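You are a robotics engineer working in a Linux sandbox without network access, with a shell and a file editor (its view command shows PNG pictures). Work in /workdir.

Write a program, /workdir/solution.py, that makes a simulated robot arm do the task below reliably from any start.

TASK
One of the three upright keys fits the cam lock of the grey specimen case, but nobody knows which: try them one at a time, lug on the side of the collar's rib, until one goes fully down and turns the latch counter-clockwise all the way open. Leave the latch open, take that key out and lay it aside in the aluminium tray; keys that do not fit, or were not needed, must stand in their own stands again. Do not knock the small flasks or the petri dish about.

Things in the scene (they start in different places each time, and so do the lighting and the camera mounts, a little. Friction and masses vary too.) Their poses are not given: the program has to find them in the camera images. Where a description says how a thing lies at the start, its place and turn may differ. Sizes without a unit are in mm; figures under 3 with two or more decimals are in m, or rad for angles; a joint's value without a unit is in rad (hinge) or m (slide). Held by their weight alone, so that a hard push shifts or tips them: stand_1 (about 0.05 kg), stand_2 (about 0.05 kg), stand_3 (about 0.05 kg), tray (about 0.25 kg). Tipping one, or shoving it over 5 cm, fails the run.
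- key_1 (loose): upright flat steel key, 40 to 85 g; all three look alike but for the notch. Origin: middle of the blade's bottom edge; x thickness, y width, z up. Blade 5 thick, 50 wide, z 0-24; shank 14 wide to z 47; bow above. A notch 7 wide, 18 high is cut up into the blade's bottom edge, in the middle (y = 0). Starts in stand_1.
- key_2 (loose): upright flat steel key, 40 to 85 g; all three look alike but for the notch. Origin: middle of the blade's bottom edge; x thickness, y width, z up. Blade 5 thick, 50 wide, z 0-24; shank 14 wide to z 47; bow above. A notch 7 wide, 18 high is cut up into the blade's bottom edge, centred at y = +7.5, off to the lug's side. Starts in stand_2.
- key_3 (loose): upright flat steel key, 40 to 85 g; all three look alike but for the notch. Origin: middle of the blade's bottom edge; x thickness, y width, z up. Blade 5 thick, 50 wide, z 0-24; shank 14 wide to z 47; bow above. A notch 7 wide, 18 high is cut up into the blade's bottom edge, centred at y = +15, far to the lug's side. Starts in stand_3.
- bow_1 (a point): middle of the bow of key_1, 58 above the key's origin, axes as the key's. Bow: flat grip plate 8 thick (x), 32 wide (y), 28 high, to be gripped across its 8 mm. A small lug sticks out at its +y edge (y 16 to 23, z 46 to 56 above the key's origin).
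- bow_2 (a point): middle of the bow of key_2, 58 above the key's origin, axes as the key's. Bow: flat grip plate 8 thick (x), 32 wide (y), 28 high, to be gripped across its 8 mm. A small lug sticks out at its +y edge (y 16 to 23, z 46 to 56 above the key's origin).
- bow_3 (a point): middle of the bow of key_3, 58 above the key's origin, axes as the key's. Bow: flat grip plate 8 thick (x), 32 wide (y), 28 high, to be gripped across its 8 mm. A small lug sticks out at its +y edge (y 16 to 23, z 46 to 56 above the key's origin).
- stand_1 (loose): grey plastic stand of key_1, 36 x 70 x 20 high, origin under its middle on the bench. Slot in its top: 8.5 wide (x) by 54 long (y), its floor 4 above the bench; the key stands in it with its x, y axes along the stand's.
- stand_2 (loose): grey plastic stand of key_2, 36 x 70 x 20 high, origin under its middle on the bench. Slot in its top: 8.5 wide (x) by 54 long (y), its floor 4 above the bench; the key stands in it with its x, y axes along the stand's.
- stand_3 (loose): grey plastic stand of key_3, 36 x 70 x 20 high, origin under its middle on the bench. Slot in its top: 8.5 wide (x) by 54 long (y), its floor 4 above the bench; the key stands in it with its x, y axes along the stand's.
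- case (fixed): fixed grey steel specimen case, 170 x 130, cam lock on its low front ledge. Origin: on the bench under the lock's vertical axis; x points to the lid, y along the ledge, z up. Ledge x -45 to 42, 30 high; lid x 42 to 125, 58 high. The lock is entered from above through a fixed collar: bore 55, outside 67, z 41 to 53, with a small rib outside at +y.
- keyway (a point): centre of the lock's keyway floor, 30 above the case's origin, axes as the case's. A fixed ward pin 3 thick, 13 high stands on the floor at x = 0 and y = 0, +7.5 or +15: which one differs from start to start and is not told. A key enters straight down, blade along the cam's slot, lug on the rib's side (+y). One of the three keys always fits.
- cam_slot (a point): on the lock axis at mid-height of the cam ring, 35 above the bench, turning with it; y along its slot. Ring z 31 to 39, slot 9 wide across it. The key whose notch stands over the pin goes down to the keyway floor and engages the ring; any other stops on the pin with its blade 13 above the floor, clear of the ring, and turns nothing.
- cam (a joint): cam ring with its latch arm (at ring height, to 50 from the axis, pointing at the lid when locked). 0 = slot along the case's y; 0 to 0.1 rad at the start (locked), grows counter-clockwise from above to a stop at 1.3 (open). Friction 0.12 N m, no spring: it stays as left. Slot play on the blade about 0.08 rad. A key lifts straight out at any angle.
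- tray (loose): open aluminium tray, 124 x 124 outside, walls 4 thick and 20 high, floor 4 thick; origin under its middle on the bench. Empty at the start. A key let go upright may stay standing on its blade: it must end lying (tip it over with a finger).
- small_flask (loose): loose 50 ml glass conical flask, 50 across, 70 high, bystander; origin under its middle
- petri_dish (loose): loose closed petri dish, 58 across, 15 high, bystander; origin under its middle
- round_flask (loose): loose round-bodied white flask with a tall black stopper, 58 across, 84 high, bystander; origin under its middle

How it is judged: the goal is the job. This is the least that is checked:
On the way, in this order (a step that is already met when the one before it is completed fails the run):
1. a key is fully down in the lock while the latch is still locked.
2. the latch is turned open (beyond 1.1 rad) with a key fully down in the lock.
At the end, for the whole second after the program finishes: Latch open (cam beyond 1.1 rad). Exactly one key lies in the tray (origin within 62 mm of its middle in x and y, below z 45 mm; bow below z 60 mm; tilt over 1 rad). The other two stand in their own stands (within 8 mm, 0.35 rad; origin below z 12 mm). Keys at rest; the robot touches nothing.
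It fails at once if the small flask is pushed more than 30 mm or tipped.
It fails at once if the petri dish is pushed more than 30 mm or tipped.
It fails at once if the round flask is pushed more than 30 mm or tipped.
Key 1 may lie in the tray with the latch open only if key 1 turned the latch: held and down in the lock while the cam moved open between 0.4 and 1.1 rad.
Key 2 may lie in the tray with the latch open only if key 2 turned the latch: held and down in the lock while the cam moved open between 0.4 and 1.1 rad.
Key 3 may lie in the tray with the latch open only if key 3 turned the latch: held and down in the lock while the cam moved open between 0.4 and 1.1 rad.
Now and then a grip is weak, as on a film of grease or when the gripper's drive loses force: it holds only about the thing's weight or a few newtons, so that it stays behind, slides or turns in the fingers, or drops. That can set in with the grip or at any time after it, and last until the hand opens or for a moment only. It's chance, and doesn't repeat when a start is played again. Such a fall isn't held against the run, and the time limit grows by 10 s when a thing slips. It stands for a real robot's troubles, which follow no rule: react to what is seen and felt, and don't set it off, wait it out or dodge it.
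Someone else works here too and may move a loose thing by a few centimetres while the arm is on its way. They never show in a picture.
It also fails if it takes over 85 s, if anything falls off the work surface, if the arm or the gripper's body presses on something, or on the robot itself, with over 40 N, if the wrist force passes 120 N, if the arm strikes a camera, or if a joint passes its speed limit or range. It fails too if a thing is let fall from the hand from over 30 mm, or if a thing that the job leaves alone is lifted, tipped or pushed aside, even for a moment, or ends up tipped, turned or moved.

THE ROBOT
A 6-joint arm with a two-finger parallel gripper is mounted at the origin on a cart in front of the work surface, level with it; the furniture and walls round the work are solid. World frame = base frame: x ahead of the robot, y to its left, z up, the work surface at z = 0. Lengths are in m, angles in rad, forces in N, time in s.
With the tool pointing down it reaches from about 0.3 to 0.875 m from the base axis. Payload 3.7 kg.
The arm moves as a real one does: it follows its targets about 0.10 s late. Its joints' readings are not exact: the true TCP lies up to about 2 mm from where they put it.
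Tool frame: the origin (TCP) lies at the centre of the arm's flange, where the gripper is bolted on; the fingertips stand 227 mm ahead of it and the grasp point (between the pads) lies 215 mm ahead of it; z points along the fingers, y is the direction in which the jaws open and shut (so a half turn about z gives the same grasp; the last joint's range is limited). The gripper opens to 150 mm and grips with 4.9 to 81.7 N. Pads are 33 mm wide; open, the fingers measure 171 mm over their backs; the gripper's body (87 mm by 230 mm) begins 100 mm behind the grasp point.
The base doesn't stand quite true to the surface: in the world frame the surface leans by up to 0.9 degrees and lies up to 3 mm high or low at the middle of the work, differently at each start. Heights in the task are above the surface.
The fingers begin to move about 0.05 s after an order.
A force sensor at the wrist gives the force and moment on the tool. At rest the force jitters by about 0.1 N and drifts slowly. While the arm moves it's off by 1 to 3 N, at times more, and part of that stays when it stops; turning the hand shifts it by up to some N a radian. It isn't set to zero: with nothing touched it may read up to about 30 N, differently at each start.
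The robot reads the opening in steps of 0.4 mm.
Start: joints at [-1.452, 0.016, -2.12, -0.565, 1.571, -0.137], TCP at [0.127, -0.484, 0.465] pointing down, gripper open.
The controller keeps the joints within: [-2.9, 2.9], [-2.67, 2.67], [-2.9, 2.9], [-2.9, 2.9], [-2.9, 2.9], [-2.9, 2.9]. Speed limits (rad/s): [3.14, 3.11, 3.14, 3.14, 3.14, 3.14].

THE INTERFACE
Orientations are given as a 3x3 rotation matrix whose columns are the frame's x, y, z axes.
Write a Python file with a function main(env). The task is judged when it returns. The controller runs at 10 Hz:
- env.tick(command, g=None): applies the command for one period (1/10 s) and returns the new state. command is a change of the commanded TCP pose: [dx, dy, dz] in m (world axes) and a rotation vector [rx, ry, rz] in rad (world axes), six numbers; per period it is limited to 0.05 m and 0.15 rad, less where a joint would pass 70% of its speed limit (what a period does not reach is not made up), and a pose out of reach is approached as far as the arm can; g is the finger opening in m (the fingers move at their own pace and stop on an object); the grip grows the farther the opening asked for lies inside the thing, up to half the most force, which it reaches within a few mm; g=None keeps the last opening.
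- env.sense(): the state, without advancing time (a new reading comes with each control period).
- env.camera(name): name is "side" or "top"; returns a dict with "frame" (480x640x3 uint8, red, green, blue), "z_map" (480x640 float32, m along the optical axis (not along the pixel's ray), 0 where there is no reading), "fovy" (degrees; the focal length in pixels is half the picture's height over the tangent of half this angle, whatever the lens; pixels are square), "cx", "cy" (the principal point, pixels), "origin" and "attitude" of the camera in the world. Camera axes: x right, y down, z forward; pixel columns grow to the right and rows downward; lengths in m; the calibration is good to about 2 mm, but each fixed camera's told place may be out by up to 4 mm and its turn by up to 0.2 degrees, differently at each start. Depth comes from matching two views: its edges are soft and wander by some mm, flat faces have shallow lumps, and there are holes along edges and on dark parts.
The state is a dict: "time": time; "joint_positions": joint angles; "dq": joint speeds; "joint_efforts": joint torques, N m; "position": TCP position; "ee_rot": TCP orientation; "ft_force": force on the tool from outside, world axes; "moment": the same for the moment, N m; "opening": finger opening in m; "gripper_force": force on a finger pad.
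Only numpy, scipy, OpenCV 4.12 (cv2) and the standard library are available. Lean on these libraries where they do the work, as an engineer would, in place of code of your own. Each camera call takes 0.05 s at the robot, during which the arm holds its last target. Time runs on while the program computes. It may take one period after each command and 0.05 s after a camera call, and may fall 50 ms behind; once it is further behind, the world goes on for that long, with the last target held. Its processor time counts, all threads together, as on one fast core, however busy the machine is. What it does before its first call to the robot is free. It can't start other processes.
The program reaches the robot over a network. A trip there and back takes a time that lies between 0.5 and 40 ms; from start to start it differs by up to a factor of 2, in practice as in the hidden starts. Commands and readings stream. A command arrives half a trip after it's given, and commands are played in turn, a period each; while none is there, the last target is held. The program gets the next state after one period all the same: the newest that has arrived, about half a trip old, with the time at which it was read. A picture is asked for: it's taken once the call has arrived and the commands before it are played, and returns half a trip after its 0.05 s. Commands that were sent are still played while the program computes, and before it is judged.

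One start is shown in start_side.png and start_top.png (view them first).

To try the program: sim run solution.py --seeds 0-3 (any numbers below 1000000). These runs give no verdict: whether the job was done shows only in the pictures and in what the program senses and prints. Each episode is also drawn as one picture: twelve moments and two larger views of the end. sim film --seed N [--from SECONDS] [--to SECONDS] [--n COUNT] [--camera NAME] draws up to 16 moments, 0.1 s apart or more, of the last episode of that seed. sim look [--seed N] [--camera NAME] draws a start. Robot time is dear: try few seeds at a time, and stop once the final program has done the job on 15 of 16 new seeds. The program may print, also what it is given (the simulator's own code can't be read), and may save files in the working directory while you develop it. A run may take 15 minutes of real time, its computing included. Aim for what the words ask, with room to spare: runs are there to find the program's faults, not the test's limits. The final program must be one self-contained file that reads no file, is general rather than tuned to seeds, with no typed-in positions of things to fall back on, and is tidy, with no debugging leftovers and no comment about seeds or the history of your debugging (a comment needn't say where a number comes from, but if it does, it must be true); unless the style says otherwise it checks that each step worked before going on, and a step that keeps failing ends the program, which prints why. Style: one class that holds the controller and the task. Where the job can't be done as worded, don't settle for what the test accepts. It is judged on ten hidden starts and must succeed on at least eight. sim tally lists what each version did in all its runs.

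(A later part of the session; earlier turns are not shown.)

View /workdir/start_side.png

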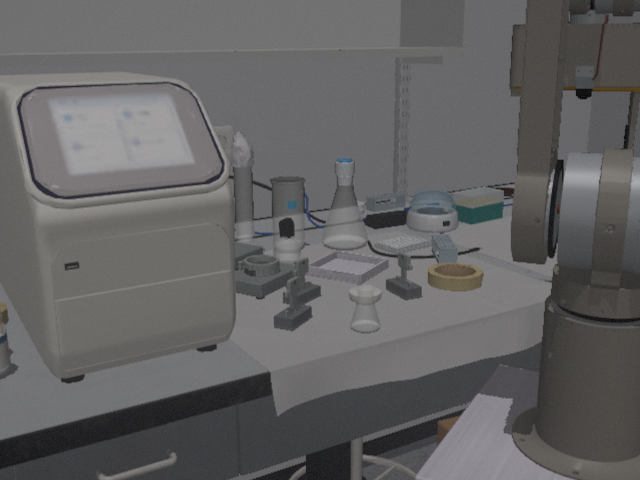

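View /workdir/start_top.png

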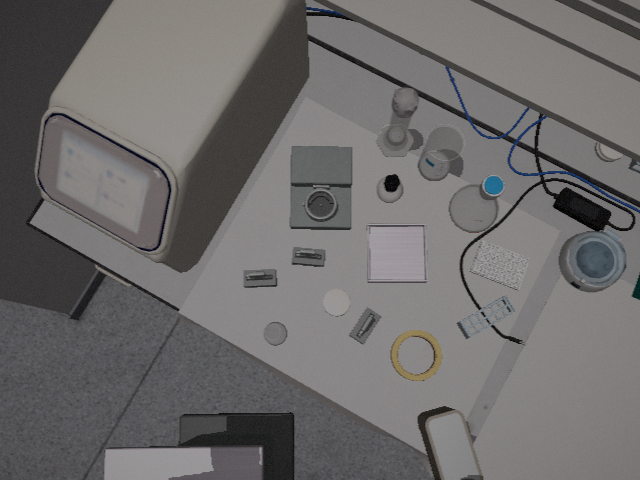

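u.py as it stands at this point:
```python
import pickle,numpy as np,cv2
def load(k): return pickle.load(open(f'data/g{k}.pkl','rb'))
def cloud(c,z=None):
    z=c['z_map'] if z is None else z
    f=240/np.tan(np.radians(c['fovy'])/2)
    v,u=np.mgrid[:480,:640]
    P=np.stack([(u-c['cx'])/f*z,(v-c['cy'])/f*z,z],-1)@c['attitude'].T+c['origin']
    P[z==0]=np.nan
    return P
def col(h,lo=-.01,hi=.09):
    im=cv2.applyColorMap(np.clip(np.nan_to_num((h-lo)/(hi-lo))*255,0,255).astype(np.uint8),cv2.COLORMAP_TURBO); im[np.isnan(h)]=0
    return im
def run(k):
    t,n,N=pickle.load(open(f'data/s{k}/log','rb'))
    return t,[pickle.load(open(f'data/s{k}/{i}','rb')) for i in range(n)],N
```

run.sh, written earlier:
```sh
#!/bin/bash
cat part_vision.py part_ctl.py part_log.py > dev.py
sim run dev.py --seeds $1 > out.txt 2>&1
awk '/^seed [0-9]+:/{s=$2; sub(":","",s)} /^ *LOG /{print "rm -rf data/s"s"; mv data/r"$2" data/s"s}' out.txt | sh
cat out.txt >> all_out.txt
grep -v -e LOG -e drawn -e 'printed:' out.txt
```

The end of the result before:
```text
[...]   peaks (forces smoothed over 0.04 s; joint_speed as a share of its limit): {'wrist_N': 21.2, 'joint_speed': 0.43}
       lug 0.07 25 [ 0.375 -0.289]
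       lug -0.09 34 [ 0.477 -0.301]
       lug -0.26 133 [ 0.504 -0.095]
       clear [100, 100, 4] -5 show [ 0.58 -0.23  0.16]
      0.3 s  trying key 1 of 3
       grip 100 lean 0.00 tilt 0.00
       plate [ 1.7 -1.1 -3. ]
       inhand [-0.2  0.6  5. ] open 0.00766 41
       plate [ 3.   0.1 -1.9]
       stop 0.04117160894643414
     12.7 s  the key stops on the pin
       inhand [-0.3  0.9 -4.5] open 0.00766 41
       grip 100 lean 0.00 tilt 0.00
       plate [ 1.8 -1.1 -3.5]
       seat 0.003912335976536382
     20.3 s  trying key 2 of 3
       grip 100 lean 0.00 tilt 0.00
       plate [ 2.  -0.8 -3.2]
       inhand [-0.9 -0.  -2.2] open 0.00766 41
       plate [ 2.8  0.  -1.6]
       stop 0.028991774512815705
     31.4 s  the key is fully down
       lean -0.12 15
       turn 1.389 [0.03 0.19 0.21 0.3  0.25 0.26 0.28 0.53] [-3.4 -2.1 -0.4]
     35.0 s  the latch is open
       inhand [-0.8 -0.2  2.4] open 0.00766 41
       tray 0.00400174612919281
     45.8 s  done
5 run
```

```bash
cd /workdir; cat > t8.py <<'E'
from u import *
import sys
np.set_printoptions(precision=2,suppress=True,linewidth=200)
t,p,N=run(sys.argv[1])
for c,g,s in t:
    if float(sys.argv[2])<s['time']<float(sys.argv[3]): print('%.1f'%s['time'],(s['position']+s['ee_rot'][:,2]*.215)*1e3,'j6 %.2f'%s['joint_positions'][5],s['ft_force'],s['moment'],'%.1f %.1f'%(s['opening']*1e3,s['gripper_force']))
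E
python3 t8.py 6 30 36 | awk 'NR%2'; echo; python3 t8.py 4 22 26.5; ./run.sh 8-15 | grep -v -e plate -e 'grip 100' -e trying
```

```text
30.1 [ 608.07 -225.93   85.23] j6 1.35 [-5.81 14.81  0.65] [ 0.5   0.21 -0.16] 7.7 40.7
30.3 [ 608.06 -225.91   82.82] j6 1.35 [-5.9  14.7   1.49] [ 0.46  0.2  -0.16] 7.7 40.7
30.5 [ 608.06 -225.89   80.43] j6 1.35 [-6.   14.68  1.19] [ 0.49  0.2  -0.17] 7.7 40.7
30.7 [ 608.7  -226.19   79.42] j6 1.35 [-6.9  15.61  8.03] [ 0.61  0.56 -0.18] 7.7 40.7
30.9 [ 608.19 -225.76   79.47] j6 1.33 [-5.78 13.8   4.8 ] [ 0.36  0.22 -0.19] 7.7 40.7
31.1 [ 607.54 -225.38   79.45] j6 1.23 [-9.08 14.74  7.8 ] [ 0.54  1.2  -0.39] 7.7 40.7
31.3 [ 607.16 -225.37   79.43] j6 1.09 [-9.91 16.45  8.11] [ 0.69  1.37 -0.46] 7.7 40.7
31.5 [ 606.79 -225.5    79.44] j6 0.94 [-11.42  15.88   9.28] [ 0.77  1.53 -0.51] 7.7 40.7
31.7 [ 606.63 -225.86   79.45] j6 0.80 [-10.99  16.25   8.22] [ 0.62  1.48 -0.54] 7.7 40.7
31.9 [ 606.65 -226.06   79.44] j6 0.66 [-10.4   14.93   9.83] [ 0.54  1.41 -0.62] 7.7 40.7
32.1 [ 606.77 -226.34   79.45] j6 0.52 [-9.09 15.35  9.46] [ 0.43  1.32 -0.65] 7.7 40.7
32.3 [ 606.93 -226.52   79.44] j6 0.38 [-10.7   14.05   8.14] [ 0.34  1.21 -0.69] 7.7 40.7
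32.5 [ 607.1  -226.66   79.45] j6 0.25 [-9.03 14.21  7.79] [ 0.26  1.1  -0.69] 7.7 40.7
32.7 [ 607.19 -226.71   79.46] j6 0.17 [-8.91 14.18  6.5 ] [ 0.24  1.02 -0.69] 7.7 40.7
32.9 [ 607.24 -226.71   79.46] j6 0.13 [-9.05 14.85  6.85] [ 0.22  0.98 -0.71] 7.7 40.7
33.1 [ 607.28 -226.73   79.46] j6 0.10 [-8.65 14.13  6.8 ] [ 0.22  0.97 -0.71] 7.7 40.7
33.3 [ 607.33 -226.73   79.46] j6 0.07 [-9.45 14.04  7.21] [ 0.14  0.99 -0.7 ] 7.7 40.7
33.5 [ 607.39 -226.77   79.46] j6 0.04 [-9.1  13.97  6.13] [ 0.09  0.97 -0.7 ] 7.7 40.7
33.7 [ 607.39 -226.76   79.48] j6 0.01 [-8.78 13.14  3.85] [-0.05  0.78 -0.7 ] 7.7 40.7
33.9 [ 607.38 -226.77   79.48] j6 -0.01 [-8.52 13.35  3.17] [-0.02  0.88 -1.11] 7.7 40.8
34.1 [ 607.72 -226.5    79.65] j6 0.04 [-6.98 14.61  0.86] [ 0.29  0.35 -0.59] 7.7 40.7
34.3 [ 607.81 -226.47   80.03] j6 0.07 [-6.49 15.24 -0.02] [ 0.43  0.28 -0.58] 7.7 40.7
34.5 [ 606.95 -226.32   86.55] j6 0.07 [-7.47 15.67 -0.4 ] [ 0.41  0.27 -0.57] 7.7 40.7
34.7 [ 608.05 -227.    102.16] j6 0.07 [-6.18 16.83  1.38] [ 0.43  0.26 -0.59] 7.7 40.7
34.9 [ 608.2  -227.13  110.42] j6 0.07 [-6.84 15.4   1.  ] [ 0.4   0.26 -0.59] 7.7 40.7
35.1 [ 606.47 -226.26  116.12] j6 0.07 [-6.33 15.43 -0.33] [ 0.41  0.3  -0.59] 7.7 40.7
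35.3 [ 608.49 -227.02  148.31] j6 0.07 [-6.92 15.72  2.28] [ 0.42  0.24 -0.6 ] 7.7 40.7
35.5 [ 605.94 -225.86  156.46] j6 0.12 [-6.37 14.68  1.09] [ 0.4   0.25 -0.59] 7.7 40.7
35.7 [ 598.58 -222.51  154.33] j6 0.23 [-6.75 14.87 -0.2 ] [ 0.41  0.24 -0.56] 7.7 40.7
35.9 [ 589.26 -218.47  154.49] j6 0.40 [-6.06 15.44  0.46] [ 0.41  0.25 -0.53] 7.7 40.7

22.0 [ 427.42 -193.35   94.23] j6 0.79 [-12.53   0.93  -3.48] [-0.06  0.36  0.11] 44.0 0.0
22.1 [ 427.   -193.08   80.9 ] j6 0.79 [-13.77  -0.8   -4.43] [-0.07  0.36  0.11] 44.0 0.0
22.2 [ 426.55 -192.79   69.  ] j6 0.79 [-11.94   0.07  -5.54] [-0.04  0.35  0.11] 44.0 0.0
22.3 [ 426.15 -192.54   60.17] j6 0.79 [-12.73  -1.01  -5.09] [-0.06  0.37  0.1 ] 44.0 0.0
22.4 [ 426.12 -192.51   55.9 ] j6 0.79 [-12.94  -0.6   -4.69] [-0.05  0.35  0.11] 44.0 0.0
22.5 [ 426.67 -192.88   55.9 ] j6 0.79 [-13.02  -0.88  -4.03] [-0.08  0.34  0.11] 44.0 0.0
22.6 [ 426.86 -193.02   56.12] j6 0.79 [-13.2   -0.9   -3.88] [-0.06  0.35  0.11] 44.0 0.0
22.7 [ 426.99 -193.16   56.45] j6 0.79 [-13.15  -0.9   -3.86] [-0.05  0.35  0.11] 44.0 0.0
22.8 [ 426.82 -193.41   56.73] j6 0.79 [-13.37  -0.88  -4.02] [-0.06  0.34  0.11] 44.0 0.0
23.0 [ 426.56 -193.63   56.88] j6 0.79 [-12.96  -1.15  -4.15] [-0.06  0.35  0.11] 41.0 0.0
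23.1 [ 426.54 -193.66   56.87] j6 0.79 [-13.08  -0.99  -4.04] [-0.06  0.36  0.11] 26.0 0.0
23.2 [ 426.53 -193.68   56.88] j6 0.79 [-13.01  -0.96  -4.06] [-0.06  0.35  0.11] 8.8 0.0
23.3 [ 426.53 -193.68   56.88] j6 0.79 [-12.86  -1.02  -4.03] [-0.06  0.31  0.1 ] 7.7 40.8
23.4 [ 426.54 -193.69   56.89] j6 0.79 [-12.94  -1.1   -4.14] [-0.06  0.32  0.12] 7.7 40.8
23.5 [ 426.62 -193.74   57.21] j6 0.79 [-12.95  -1.21  -4.53] [-0.06  0.32  0.12] 8.0 6.9
23.6 [ 425.77 -193.21   58.62] j6 0.79 [-13.08  -0.89  -5.6 ] [-0.06  0.36  0.1 ] 8.0 6.0
23.7 [ 425.55 -193.07   63.47] j6 0.79 [-13.41  -1.1   -4.13] [-0.06  0.38  0.11] 7.7 40.8
23.8 [ 426.3  -193.54   71.21] j6 0.79 [-12.49  -1.6   -4.65] [-0.07  0.36  0.11] 7.7 40.8
23.9 [ 426.83 -193.88   79.  ] j6 0.79 [-12.51  -1.02  -3.68] [-0.06  0.36  0.1 ] 7.7 40.8
24.0 [ 427.12 -194.06   84.82] j6 0.79 [-13.36  -1.23  -4.73] [-0.05  0.37  0.11] 7.7 40.8
24.1 [ 427.15 -194.09   87.39] j6 0.79 [-12.77  -1.05  -3.99] [-0.07  0.35  0.1 ] 7.7 40.8
24.2 [ 426.15 -193.45   87.53] j6 0.79 [-12.06  -0.42  -5.87] [-0.04  0.37  0.1 ] 7.7 40.8
24.3 [ 424.81 -192.6    93.39] j6 0.79 [-13.8   -0.88  -6.22] [-0.05  0.35  0.1 ] 7.7 40.8
24.4 [ 425.11 -192.79  110.72] j6 0.79 [-13.21  -1.04  -6.11] [-0.05  0.36  0.11] 7.7 40.9
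24.5 [ 426.84 -193.67  133.98] j6 0.80 [-11.44  -0.7   -5.87] [-0.06  0.34  0.1 ] 7.7 40.8
24.6 [ 429.05 -194.34  152.77] j6 0.81 [-13.32   1.06  -4.54] [-0.05  0.37  0.1 ] 7.7 40.8
24.7 [ 431.12 -194.03  159.79] j6 0.85 [-12.96   0.12  -4.74] [-0.07  0.38  0.11] 7.7 40.8
24.8 [ 433.33 -192.83  159.66] j6 0.91 [-12.71  -0.74  -4.28] [-0.06  0.38  0.13] 7.7 40.8
24.9 [ 437.12 -191.62  158.85] j6 0.99 [-13.57  -1.84  -5.  ] [-0.06  0.39  0.14] 7.7 40.8
25.0 [ 442.37 -190.5   158.62] j6 1.09 [-13.45  -2.69  -4.33] [-0.04  0.38  0.13] 7.7 40.8
25.1 [ 448.44 -189.24  158.56] j6 1.21 [-13.27  -1.91  -5.23] [-0.07  0.38  0.14] 7.7 40.8
25.2 [ 455.03 -187.85  158.5 ] j6 1.34 [-13.1    0.24  -5.15] [-0.04  0.4   0.16] 7.7 40.8
25.3 [ 461.87 -186.43  158.43] j6 1.47 [-12.57   0.96  -5.46] [-0.06  0.39  0.15] 7.7 40.8
25.4 [ 468.7  -184.99  158.35] j6 1.60 [-13.28   0.02  -5.23] [-0.05  0.4   0.14] 7.7 40.8
25.5 [ 475.23 -183.61  158.28] j6 1.72 [-14.86  -0.4   -6.4 ] [-0.05  0.4   0.14] 7.7 40.8
25.6 [ 481.21 -182.36  158.22] j6 1.83 [-12.54  -0.62  -5.09] [-0.03  0.4   0.15] 7.7 40.8
25.7 [ 486.37 -181.29  158.16] j6 1.93 [-12.95   0.03  -5.45] [-0.02  0.39  0.14] 7.7 40.8
25.8 [ 490.55 -180.41  158.11] j6 2.01 [-13.63  -0.48  -4.8 ] [-0.03  0.4   0.13] 7.7 40.8
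25.9 [ 493.54 -179.8   158.08] j6 2.07 [-12.86  -0.51  -4.77] [-0.02  0.41  0.14] 7.7 40.8
26.0 [ 495.26 -179.42  158.04] j6 2.10 [-13.1    0.28  -4.32] [-0.02  0.41  0.14] 7.7 40.9
26.1 [ 495.78 -179.2   157.84] j6 2.11 [-13.08   0.04  -4.79] [-0.03  0.41  0.14] 7.7 40.9
26.2 [ 495.82 -179.03  157.6 ] j6 2.11 [-12.91   0.08  -4.72] [-0.03  0.4   0.14] 7.7 40.9
26.4 [ 496.42 -179.05  157.34] j6 2.11 [-13.53   0.57  -4.5 ] [0.   0.45 0.13] 7.7 40.9
seed 8: ran (31.53 s, 1.45 s of it while the program computed)
  peaks (forces smoothed over 0.04 s; joint_speed as a share of its limit): {'wrist_N': 14.9, 'joint_speed': 0.46}; upsets: ['tray was moved 16 mm at 11.6 s']
       lug -0.85 123 [ 0.53  -0.114]
       lug -0.11 32 [ 0.319 -0.336]
       lug 0.61 44 [ 0.501 -0.248]
       clear [100, 84, 7] 6 show [ 0.48 -0.23  0.16]
       inhand [-0.9 -1.5  4.9] open 0.00766 41
       stop 0.030428109320292253
     13.7 s  the key is fully down
       lean -0.06 16
       turn 1.404 [-0.01  0.15  0.15  0.18  0.18  0.17  0.35  0.75] [ 3.6 -2.2 -1.3]
     17.3 s  the latch is open
       inhand [-0.4 -1.6  8.1] open 0.00766 41
     22.6 s  the tray seems to have been moved
     24.0 s  found it 13 mm from where it was
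       tray 0.004399694565814037
     30.2 s  done
seed 9: ran (47.58 s, 1.29 s of it while the program computed)
  peaks (forces smoothed over 0.04 s; joint_speed as a share of its limit): {'wrist_N': 26.41, 'joint_speed': 0.47}; upsets: ['tray was moved 22 mm at 9.5 s']
       lug 0.09 31 [ 0.313 -0.33 ]
       lug -0.1 41 [ 0.428 -0.131]
       lug 0.42 49 [ 0.484 -0.061]
       clear [100, 68, -28] 100 show [ 0.48 -0.23  0.16]
       inhand [ 0.  -1.1 -3.6] open 0.00766 41
       stop 0.042557532812400115
     11.9 s  the key stops on the pin
       inhand [ 0.2 -1.1 -3.7] open 0.00766 41
       seat 0.003911536154095251
       grip 67 lean 0.00 tilt 0.00
       inhand [-1.6 -1.1 -8.1] open 0.00766 41
       stop 0.02961787305721779
     31.4 s  the key is fully down
       lean 0 100
       turn 1.404 [0.11 0.14 0.11 0.08 0.1  0.09 0.15 0.57] [-9.1  4.7  9.8]
     35.0 s  the latch is open
       inhand [-1.4 -0.6  5.7] open 0.00766 41
       tray 0.0035538852044724525
     46.2 s  done
seed 10: ran (29.3 s, 1.3 s of it while the program computed)
  peaks (forces smoothed over 0.04 s; joint_speed as a share of its limit): {'wrist_N': 12.1, 'joint_speed': 0.47}
       lug 0.21 7 [ 0.343 -0.331]
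       lug 0.02 21 [ 0.389 -0.162]
       lug 0.43 21 [ 0.419 -0.054]
       clear [100, 100, -23] 47 show [ 0.45 -0.23  0.16]
       inhand [-1.6  0.8  6.8] open 0.00766 41
       stop 0.02932600968199396
     13.9 s  the key is fully down
       lean 0 47
       turn 1.402 [0.47 0.69 0.83 0.79 0.76 0.77 0.8  1.17] [-2.1 -3.  -3.4]
     17.5 s  the latch is open
       inhand [-1.6  1.   9.3] open 0.00766 41
       tray 0.003777836384406104
     28.0 s  done
seed 11: ran (64.18 s, 1.86 s of it while the program computed)
  peaks (forces smoothed over 0.04 s; joint_speed as a share of its limit): {'wrist_N': 27.62, 'joint_speed': 0.47}
       lug -1.0 64 [ 0.315 -0.342]
       lug -0.48 73 [ 0.394 -0.153]
       lug 0.6 34 [ 0.403 -0.273]
       clear [100, 100, 100] 25 show [ 0.45 -0.23  0.16]
       inhand [ -0.3  -0.3 -18.1] open 0.00766 41
       stop 0.043135425907803615
     12.0 s  the key stops on the pin
       inhand [ 0.  -0.5  0.7] open 0.00766 41
       seat 0.003917869623548342
       inhand [-0.6  0.   1.4] open 0.00766 41
       stop 0.042795948448431625
     28.8 s  the key stops on the pin
       inhand [ -1.   -0.1 -22.1] open 0.00766 41
       seat 0.0039202628085403465
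       inhand [ -1.2  -0.2 -13.5] open 0.00766 41
       stop 0.03022436275412379
     49.0 s  the key is fully down
       lean 0 25
       turn 1.404 [0.24 0.28 0.23 0.13 0.12 0.12 0.27 0.67] [  4.7  -7.2 -11.5]
     52.6 s  the latch is open
       inhand [-1.   0.3 -4. ] open 0.00766 41
       tray 0.003951947127831798
     62.8 s  done
seed 12: stopped at 95.01 s: out of time (95.01 s, 1.99 s of it while the program computed)
  peaks (forces smoothed over 0.04 s; joint_speed as a share of its limit): {'wrist_N': 16.09, 'joint_speed': 0.4}
       lug -0.39 89 [ 0.461 -0.292]
       lug 0.45 56 [ 0.546 -0.154]
       lug -0.15 100 [ 0.534 -0.291]
       clear [100, 100, -7] 64 show [ 0.47 -0.28  0.16]
       inhand [-0.7 -0.9 -1.7] open 0.00766 41
       stop 0.04220029622746814
     12.3 s  the key stops on the pin
       inhand [-1.  -0.7 -0.7] open 0.00766 41
       seat 0.003948968609271082
       inhand [-0.9 -0.9  1.5] open 0.00766 41
       stop 0.042415043495082586
     29.6 s  the key stops on the pin
       inhand [-0.8 -1.2  3.4] open 0.00766 41
       seat 0.003949715530668793
       grip 16 lean -0.18 tilt -0.00
       inhand [-0.1 -0.6  3.9] open 0.008043 7
       stop None
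     49.7 s  the key met no firm stop in the lock
       inhand [-0.9  4.1 -0.6] open 0.008043 7
     52.1 s  the key has slipped -1 mm across, 5 mm up and -0.00 rad
       grip 16 lean -0.18 tilt -0.00
       seat None
     57.9 s  the key did not seat in its stand
       inhand [0.1 4.4 7.9] open 0.008043 7
     61.2 s  the key has slipped 0 mm across, 5 mm up and 0.00 rad
       grip 16 lean -0.18 tilt -0.00
       seat 0.01818908970342928
     66.0 s  the key did not seat in its stand
       refind 3.3868678
     69.0 s  found it 1 mm from where it was
       inhand [0.  0.1 6.8] open 0.00766 41
       stop 0.036971069731456106
       stop (0.0, 0, 0.05) 0.03743545958458616
       stop (0.0, 0, -0.05) 0.037203088491847884
       stop (0.0015, 0, 0) 0.037300727241795534
       stop (-0.0015, 0, 0) 0.028766530655116973
     82.0 s  the key is fully down
       lean 0 65
       turn 1.405 [-0.51 -0.42 -0.4  -0.26 -0.19 -0.18 -0.13  0.16] [-4.8 -4.3 -7.4]
     85.6 s  the latch is open
       inhand [0.1 0.6 8. ] open 0.00766 41
       tray 0.0033112084081177787
seed 13: stopped at 34.61 s: the program stopped with an error, or used up its computing time (34.61 s, 1.56 s of it while the program computed)
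  peaks (forces smoothed over 0.04 s; joint_speed as a share of its limit): {'wrist_N': 16.08, 'joint_speed': 0.45}; upsets: ['tray was moved 32 mm at 3.0 s']
    Traceback (most recent call last):
      File "/workdir/dev.py", line 1056, in main
        try: _main(w)
             ~~~~~^^^
      File "/workdir/dev.py", line 1039, in main
        robot.run()
        ~~~~~~~~~^^
      File "/workdir/dev.py", line 1028, in run
        if self.try_key(stand):
           ~~~~~~~~~~~~^^^^^^^
      File "/workdir/dev.py", line 1021, in try_key
        fits = self.try_in_lock()
      File "/workdir/dev.py", line 968, in try_in_lock
        self.latch_open = self.turn()
                          ~~~~~~~~~^^
      File "/workdir/dev.py", line 954, in turn
        print('   turn', round(reached,3), np.round(torques,2)[[0,4,10,20,-4,-3,-2,-1]], (self.force()-rest).round(1)) #DBG
                                           ~~~~~~~~~~~~~~~~~~~^^^^^^^^^^^^^^^^^^^^^^^^^
    IndexError: index 10 is out of bounds for axis 0 with size 9
       lug -0.33 104 [ 0.424 -0.11 ]
       lug 1.0 10 [ 0.427 -0.229]
       lug 0.3 24 [ 0.349 -0.267]
       clear [100, 100, 59] 19 show [ 0.5  -0.22  0.16]
       inhand [ 1.  -1.3 25.7] open 0.00766 41
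       stop 0.042167315342222914
     13.7 s  the key stops on the pin
       inhand [ 0.8 -1.5 22.3] open 0.00766 41
       seat 0.003955866835909226
       inhand [ 0.6 -2.  14.9] open 0.00766 41
       stop 0.029383898682065472
     33.7 s  the key is fully down
       lean 0 19
seed 14: ran (29.57 s, 1.19 s of it while the program computed)
  peaks (forces smoothed over 0.04 s; joint_speed as a share of its limit): {'wrist_N': 9.25, 'joint_speed': 0.44}
       lug -0.58 88 [ 0.364 -0.308]
       lug -0.02 43 [ 0.473 -0.172]
       lug -0.93 114 [ 0.51  -0.342]
       clear [100, 100, 75] 42 show [ 0.57 -0.25  0.16]
       inhand [ 0.6  0.  21.5] open 0.00766 41
       stop 0.03032023626420239
     13.7 s  the key is fully down
       lean 0 42
       turn 1.39 [-0.06  0.13  0.22  0.29  0.29  0.3   0.31  0.64] [-0.6 -1.  -0.8]
     17.2 s  the latch is open
       inhand [ 0.2  0.6 15.2] open 0.00766 41
       tray 0.0039043952680848926
     28.3 s  done
seed 15: ran (66.53 s, 1.23 s of it while the program computed)
  peaks (forces smoothed over 0.04 s; joint_speed as a share of its limit): {'wrist_N': 12.8, 'joint_speed': 0.47}
       lug 0.27 30 [ 0.382 -0.273]
       lug 0.66 11 [ 0.421 -0.408]
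       lug 0.27 55 [ 0.425 -0.102]
       clear [100, 100, 15] 9 show [ 0.52 -0.25  0.16]
       inhand [-0.9  0.7  0.8] open 0.00766 41
       stop 0.04311891129386972
     11.8 s  the key stops on the pin
       inhand [-0.8  0.9  3.5] open 0.00766 41
       seat 0.003966565625738577
       inhand [ 0.4  1.3 10.2] open 0.00766 41
       stop 0.04272226838201145
     30.7 s  the key stops on the pin
       inhand [-0.5  1.4 -7.4] open 0.00766 41
       seat 0.003969669210429606
       grip 14 lean 0.00 tilt 0.00
       inhand [-1.1  0.5  8.9] open 0.00766 41
       stop 0.030462701218468974
     51.1 s  the key is fully down
       lean -0.03 14
       turn 1.404 [0.11 0.23 0.23 0.2  0.21 0.21 0.39 0.77] [-1.8 -1.9 -1.9]
     54.7 s  the latch is open
       inhand [-1.7  0.9 -3.6] open 0.00766 41
       tray 0.0046989015522223565
     65.2 s  done
8 run
```

```bash
cd /workdir; cat > t9.py <<'E'
from u import *
import os,sys
np.set_printoptions(precision=2,suppress=True,linewidth=200)
R=[]
for k in (sys.argv[1:] or [0]+list(range(4,16))):
    if not os.path.exists(f'data/s{k}/log'): print('nolog',k); continue
    t,n,N=pickle.load(open(f'data/s{k}/log','rb'))
    w=[(round(s['time'],1),round(s['gripper_force'],1),round(s['opening']*1e3,1)) for i,(c,g,s) in enumerate(t) if i>4 and all(x[1]==0 for x in t[i-4:i+1]) and (s['gripper_force']<38 or abs(s['opening']-.0077)>.0005)]
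    if w: print(k,len(w),w[:6],w[-2:])
    run_=[]
    for c,g,s in t:
        if -.0016<c[2]<-.0010 and g==0: run_.append(s['ft_force'][2])
        else:
            if len(run_)>9: R.append(np.array(run_[:-2])-np.median(run_[:-2]))
            run_=[]
print(len(R),np.array([r.std() for r in R]),np.array([r.max() for r in R]),np.array([((r[1:]+r[:-1])/2).max() for r in R]))
E
python3 t9.py;  python3 t8.py 12 39 70 | awk '{print $1,$2,$3,$4,$5,$(NF-7),$(NF-6),$(NF-5),$(NF-1),$NF}' | awk 'NR%3==0 || ($1>48.5&&$1<50)'
```

```text
4 2 [(23.5, 6.9, 8.0), (23.6, 6.0, 8.0)] [(23.5, 6.9, 8.0), (23.6, 6.0, 8.0)]
12 239 [(41.2, 7.2, 8.0), (41.3, 7.0, 8.0), (41.4, 7.0, 8.0), (41.5, 7.0, 8.0), (41.6, 7.0, 8.0), (41.7, 7.0, 8.0)] [(65.7, 7.0, 8.0), (65.8, 7.0, 8.0)]
48 [0.39 0.26 0.22 0.32 0.27 0.22 0.35 0.23 0.41 0.19 0.27 0.24 0.19 0.29 0.25 0.24 0.34 0.3  0.25 0.28 0.22 0.29 0.24 0.21 0.31 0.2  0.23 0.26 0.27 0.33 0.3  0.29 0.3  0.15 0.29 0.46 0.23 0.25 0.26
 0.26 0.17 0.23 0.19 0.35 0.3  0.19 0.31 0.23] [0.56 0.85 0.29 0.4  0.57 0.35 0.38 0.38 0.65 0.45 0.51 0.57 0.4  0.36 0.74 0.4  0.27 0.64 0.59 0.5  0.37 0.61 0.57 0.33 0.51 0.44 0.41 0.56 0.52 0.67 0.49 0.47 0.56 0.25 0.25 1.01 0.5  0.56 0.3
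 0.31 0.3  0.62 0.29 0.86 0.56 0.35 0.47 0.37] [0.47 0.49 0.21 0.27 0.29 0.17 0.21 0.12 0.46 0.26 0.35 0.28 0.16 0.11 0.34 0.29 0.24 0.47 0.48 0.32 0.25 0.49 0.22 0.23 0.5  0.25 0.23 0.46 0.31 0.3  0.42 0.36 0.29 0.2  0.11 0.93 0.46 0.47 0.11
 0.28 0.23 0.47 0.16 0.49 0.47 0.18 0.26 0.28]
39.4 [ 537.17 -157.93 123.71] 3.77 14.31 -3.24] 44.0 0.0
39.7 [ 536.89 -157.76 92.16] 4.46 15.01 -2.75] 44.0 0.0
40.0 [ 536.47 -157.54 57.78] 4.06 15.37 -3.99] 44.0 0.0
40.3 [ 537.12 -157.87 53.27] 3.98 14.89 -3.64] 44.0 0.0
40.7 [ 537.13 -157.88 53.29] 4.24 14.74 -3.43] 26.0 0.2
41.0 [ 537.05 -158.07 53.25] 4.39 15.16 -4.03] 7.7 40.7
41.3 [ 536.61 -157.95 60.18] 4.19 14.56 -4.97] 8.0 7.0
41.6 [ 537.3 -158.32 81.4 4.37 14.54 -4.05] 8.0 7.0
41.9 [ 535. -157.19 89.82] 5.54 14.92 -5.34] 8.0 7.0
42.2 [ 536.48 -158.92 149.59] 4.62 15.65 -3.51] 8.0 7.0
42.5 [ 529.67 -169.69 154.85] 3.6 14.5 -4.44] 8.0 7.0
42.8 [ 516.57 -191.81 153.84] 2.37 12.84 -4.28] 8.0 6.9
43.1 [ 500.97 -220.62 153.92] 4.53 13.41 -3.82] 8.0 6.9
43.4 [ 485.7 -249.04 154.09] 4.04 14.25 -3.89] 8.0 7.0
43.7 [ 474.23 -270.41 154.23] 4.21 15.91 -3.45] 8.0 7.0
44.0 [ 469.33 -279.84 154.61] 4.67 14.88 -4.52] 8.0 7.0
44.4 [ 469.61 -280.47 155.22] 15.16 -4.8 ] 8.0 7.0
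44.7 [ 494.26 -286.51 156.42] 3.76 16.02 -4.88] 8.0 7.0
45.0 [ 551.41 -299.1 157.22] 15.57 -5.5 ] 8.0 7.0
45.3 [ 607.3 -311.28 157.83] 4.02 14.07 -3.32] 8.0 7.0
45.6 [ 629.73 -316.36 143.29] 3.68 15.54 -3.15] 8.0 7.0
45.9 [ 628.27 -315.37 109.85] 4.13 14.52 -4.19] 8.0 7.0
46.2 [ 629.32 -315.59 111.47] 4.57 14.51 -4.16] 8.0 7.0
46.6 [ 631.75 -315.52 113.34] 15.2 -3.6 ] 8.0 7.0
46.9 [ 630.73 -314.75 110.25] 4.24 15.23 -4.01] 8.0 7.0
47.2 [ 630.5 -314.55 107.42] 4.16 15.11 -4.86] 8.0 7.0
47.5 [ 630.63 -315. 103.77] 4.48 14.91 -4.14] 8.0 7.0
47.8 [ 630.72 -315.32 100.21] 4.24 14.56 -3.59] 8.0 7.0
48.1 [ 630.82 -315.4 96.61] 4.09 15.78 -3.87] 8.0 7.0
48.4 [ 630.91 -315.44 93.02] 4.37 15.21 -3.72] 8.0 7.0
48.6 [ 630.95 -315.47 90.62] 4.27 15.3 -3.91] 8.0 7.0
48.7 [ 631.01 -315.53 89.49] 3.43 15.24 -2.78] 8.0 7.0
48.8 [ 631.03 -315.55 88.37] 4.14 15.27 -2.96] 8.0 7.0
48.9 [ 630.86 -315.42 86.88] 3.68 15.23 -3.89] 8.0 7.0
49.0 [ 630.92 -315.35 85.64] 15.66 -3.4 ] 8.0 7.0
49.1 [ 631.06 -315.2 84.47] 3.39 15.43 -4.13] 8.0 7.0
49.2 [ 631.17 -315.11 83.29] 3.35 15.29 -4.05] 8.0 7.0
49.3 [ 631.24 -315.09 82.11] 3.1 15.52 -3.55] 8.0 7.0
49.4 [ 631.4 -315.11 81.07] 16.17 -3. ] 8.0 7.0
49.5 [ 631.46 -315.13 79.93] 2.94 15.93 -3.29] 8.0 7.0
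49.6 [ 631.47 -315.15 78.72] 2.75 15.64 -3.13] 8.0 7.0
49.7 [ 631.49 -315.17 77.53] 2.87 15.37 -2.61] 8.0 7.0
49.8 [ 631.39 -315.09 76.62] 3.27 15.61 -3.49] 8.0 7.0
49.9 [ 630.94 -314.77 77.06] 4.85 15.34 -4.93] 8.0 7.0
50.2 [ 631.44 -315.05 98.26] 4.11 15.47 -3.21] 8.0 7.0
50.5 [ 630.71 -314.61 106.99] 5.09 15.11 -5.24] 8.0 7.0
50.8 [ 630.32 -314.53 146.96] 4.31 14.69 -2.72] 8.0 7.0
51.1 [ 600.46 -307.77 154.97] 3.82 13.65 -5.05] 8.0 7.0
51.4 [ 541.63 -294.98 154.08] 16.15 -2.02] [-0.56 8.0 7.0
51.7 [ 487.98 -283.11 153.49] 14.53 -3.12] [-0.52 8.0 7.0
52.0 [ 471.07 -279.68 153.66] 15.24 -4.5 ] 8.0 7.0
52.5 [ 471.44 -279.27 153.74] 4.67 14.79 -3.93] 8.0 7.0
52.8 [ 477.77 -267.36 153.46] 4.8 14.77 -2.58] 8.0 7.0
53.1 [ 490.11 -244.14 152.58] -4.5 ] [-0.6 8.0 7.0
53.4 [ 505.55 -214.99 151.33] 2.85 14.77 -4.13] 8.0 6.9
53.7 [ 520.59 -186.74 150.16] 3.02 14.55 -3.89] 8.0 7.0
54.0 [ 531.31 -165.68 149. 4.54 14.08 -4.09] 8.0 7.0
54.3 [ 538.59 -158.32 135.41] -3.7 ] [-0.82 8.0 7.0
54.6 [ 536.16 -156.76 72.06] 5.79 14.39 -6.56] 8.0 7.0
54.9 [ 537.67 -157.33 69.81] 4.11 14.24 -4.82] 8.0 7.0
55.2 [ 537.7 -157.21 70.81] 4.09 14.74 -4.62] 8.0 7.0
55.6 [ 535.31 -156.76 69.31] 4.05 14.77 -4.13] 8.0 7.0
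55.9 [ 535.27 -158.11 70.3 14.81 -4.3 ] 8.0 7.0
56.2 [ 536.36 -158.55 71.24] 4.12 14.98 -4.23] 8.0 7.0
56.5 [ 536.81 -158.79 67.15] 4.12 15.36 -3.67] 8.0 7.0
56.8 [ 536.01 -157.97 62.03] 3.62 14.45 -3.58] 8.0 7.0
57.1 [ 536.01 -157.74 57.48] 4.08 15.81 -3.62] 8.0 7.0
57.4 [ 536.12 -157.76 53. 4.63 14.95 -4.04] 8.0 7.0
57.7 [ 536.16 -157.78 48.48] 4.14 15.2 -4.05] 8.0 7.0
58.0 [ 536.16 -157.74 44.41] 4.64 15. -3.85] 8.0 7.0
58.3 [ 535.39 -157.35 57.86] 4.58 15.66 -4.08] 8.0 7.0
58.6 [ 536.08 -158. 74.59] 4.13 14.32 -3.64] 8.0 7.0
58.9 [ 533.76 -156.97 98.2 3.69 13.93 -5.07] 8.0 7.0
59.2 [ 534.59 -160.72 152.26] 5.27 14.74 -1.61] 8.0 7.0
59.5 [ 525.58 -175.22 150.26] 3.13 16.86 -3.91] 8.0 7.0
59.8 [ 511.45 -199.87 149.5 6.73 15.89 -5.43] 8.0 6.9
60.1 [ 495.95 -229.35 149.67] 4.43 16.19 -4.88] 8.0 6.9
60.4 [ 481.78 -256.35 149.84] 4.3 15.73 -4.19] 8.0 7.0
60.7 [ 472.22 -274.57 149.98] 5.38 15.41 -5.22] 8.0 7.0
61.0 [ 469.53 -280.03 150.25] 4.53 15.36 -4.13] 8.0 7.0
61.5 [ 470.07 -279.91 150.84] 4.74 15.49 -4.09] 8.0 7.0
61.8 [ 476.61 -268.03 150.9 3.13 14.74 -4.94] 8.0 7.0
62.0 [ 489.16 -244.9 150.64] 14.5 -5. ] 8.0 7.0
62.4 [ 504.7 -215.71 149.3 4.18 13.21 -3.98] 8.0 6.9
62.6 [ 519.83 -187.41 148.07] 3.03 13.86 -4.08] 8.0 7.0
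63.0 [ 530.67 -166.4 146.93] 3.66 15.06 -3.14] 8.0 7.0
63.2 [ 537.88 -158.99 133.1 3.89 14.76 -2.26] 8.0 7.0
63.5 [ 535.53 -157.5 69.69] 5.45 14.53 -4.63] 8.0 7.0
63.9 [ 536.94 -157.99 66.97] 4.65 14.73 -3.55] 8.0 7.0
64.2 [ 536.85 -157.4 66.11] 4.65 14.94 -4.03] 8.0 7.0
64.6 [ 536.52 -157.27 64.23] 14.8 -4.3 ] 8.0 7.0
64.9 [ 536.55 -157.37 64.28] 4.04 14.62 -4.31] 8.0 7.0
65.2 [ 537.32 -157.78 66.44] 4.12 14.63 -4.38] 8.0 7.0
65.5 [ 537.29 -157.75 64.23] 4.25 13.87 -4.34] 8.0 7.0
65.8 [ 536.99 -157.63 59.07] 4.18 14.86 -3.08] 8.0 7.0
66.1 [ 536.85 -157.65 58.15] 4.07 14.56 -4.02] 7.7 40.8
66.4 [ 535.96 -157.24 72.75] 3.73 13.97 -4.51] 7.7 40.8
66.7 [ 536.83 -157.8 89.56] 4.35 14.73 -3.74] 7.7 40.8
67.0 [ 534.84 -156.8 111.66] 4.89 14.92 -5.41] 7.7 40.8
67.3 [ 535.42 -172.92 147.77] 4.28 15.16 -3.56] 7.7 40.8
67.6 [ 530.63 -236.03 145.76] 5.34 15.28 -2.96] 7.7 40.8
67.9 [ 525.01 -326.81 146.44] 16.33 -6.18] [-0.68 7.7 40.8
68.2 [ 519.46 -413.72 146.92] 2.59 14.13 -3.82] 7.7 40.8
68.5 [ 516.01 -466.2 147. 4.1 13.34 -3.69] 7.7 40.8
69.1 [ 516.13 -471.98 147.36] 4.94 14.91 -3.47] 7.7 40.8
69.4 [ 510.36 -447.86 147.3 3.04 13.54 -5.64] 7.7 40.8
69.7 [ 496.12 -388.76 146.88] 3.26 16.34 -3.24] 7.7 40.8
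70.0 [ 480.27 -323.51 146.4 4.67 16.63 -5.71] 7.7 40.8
```

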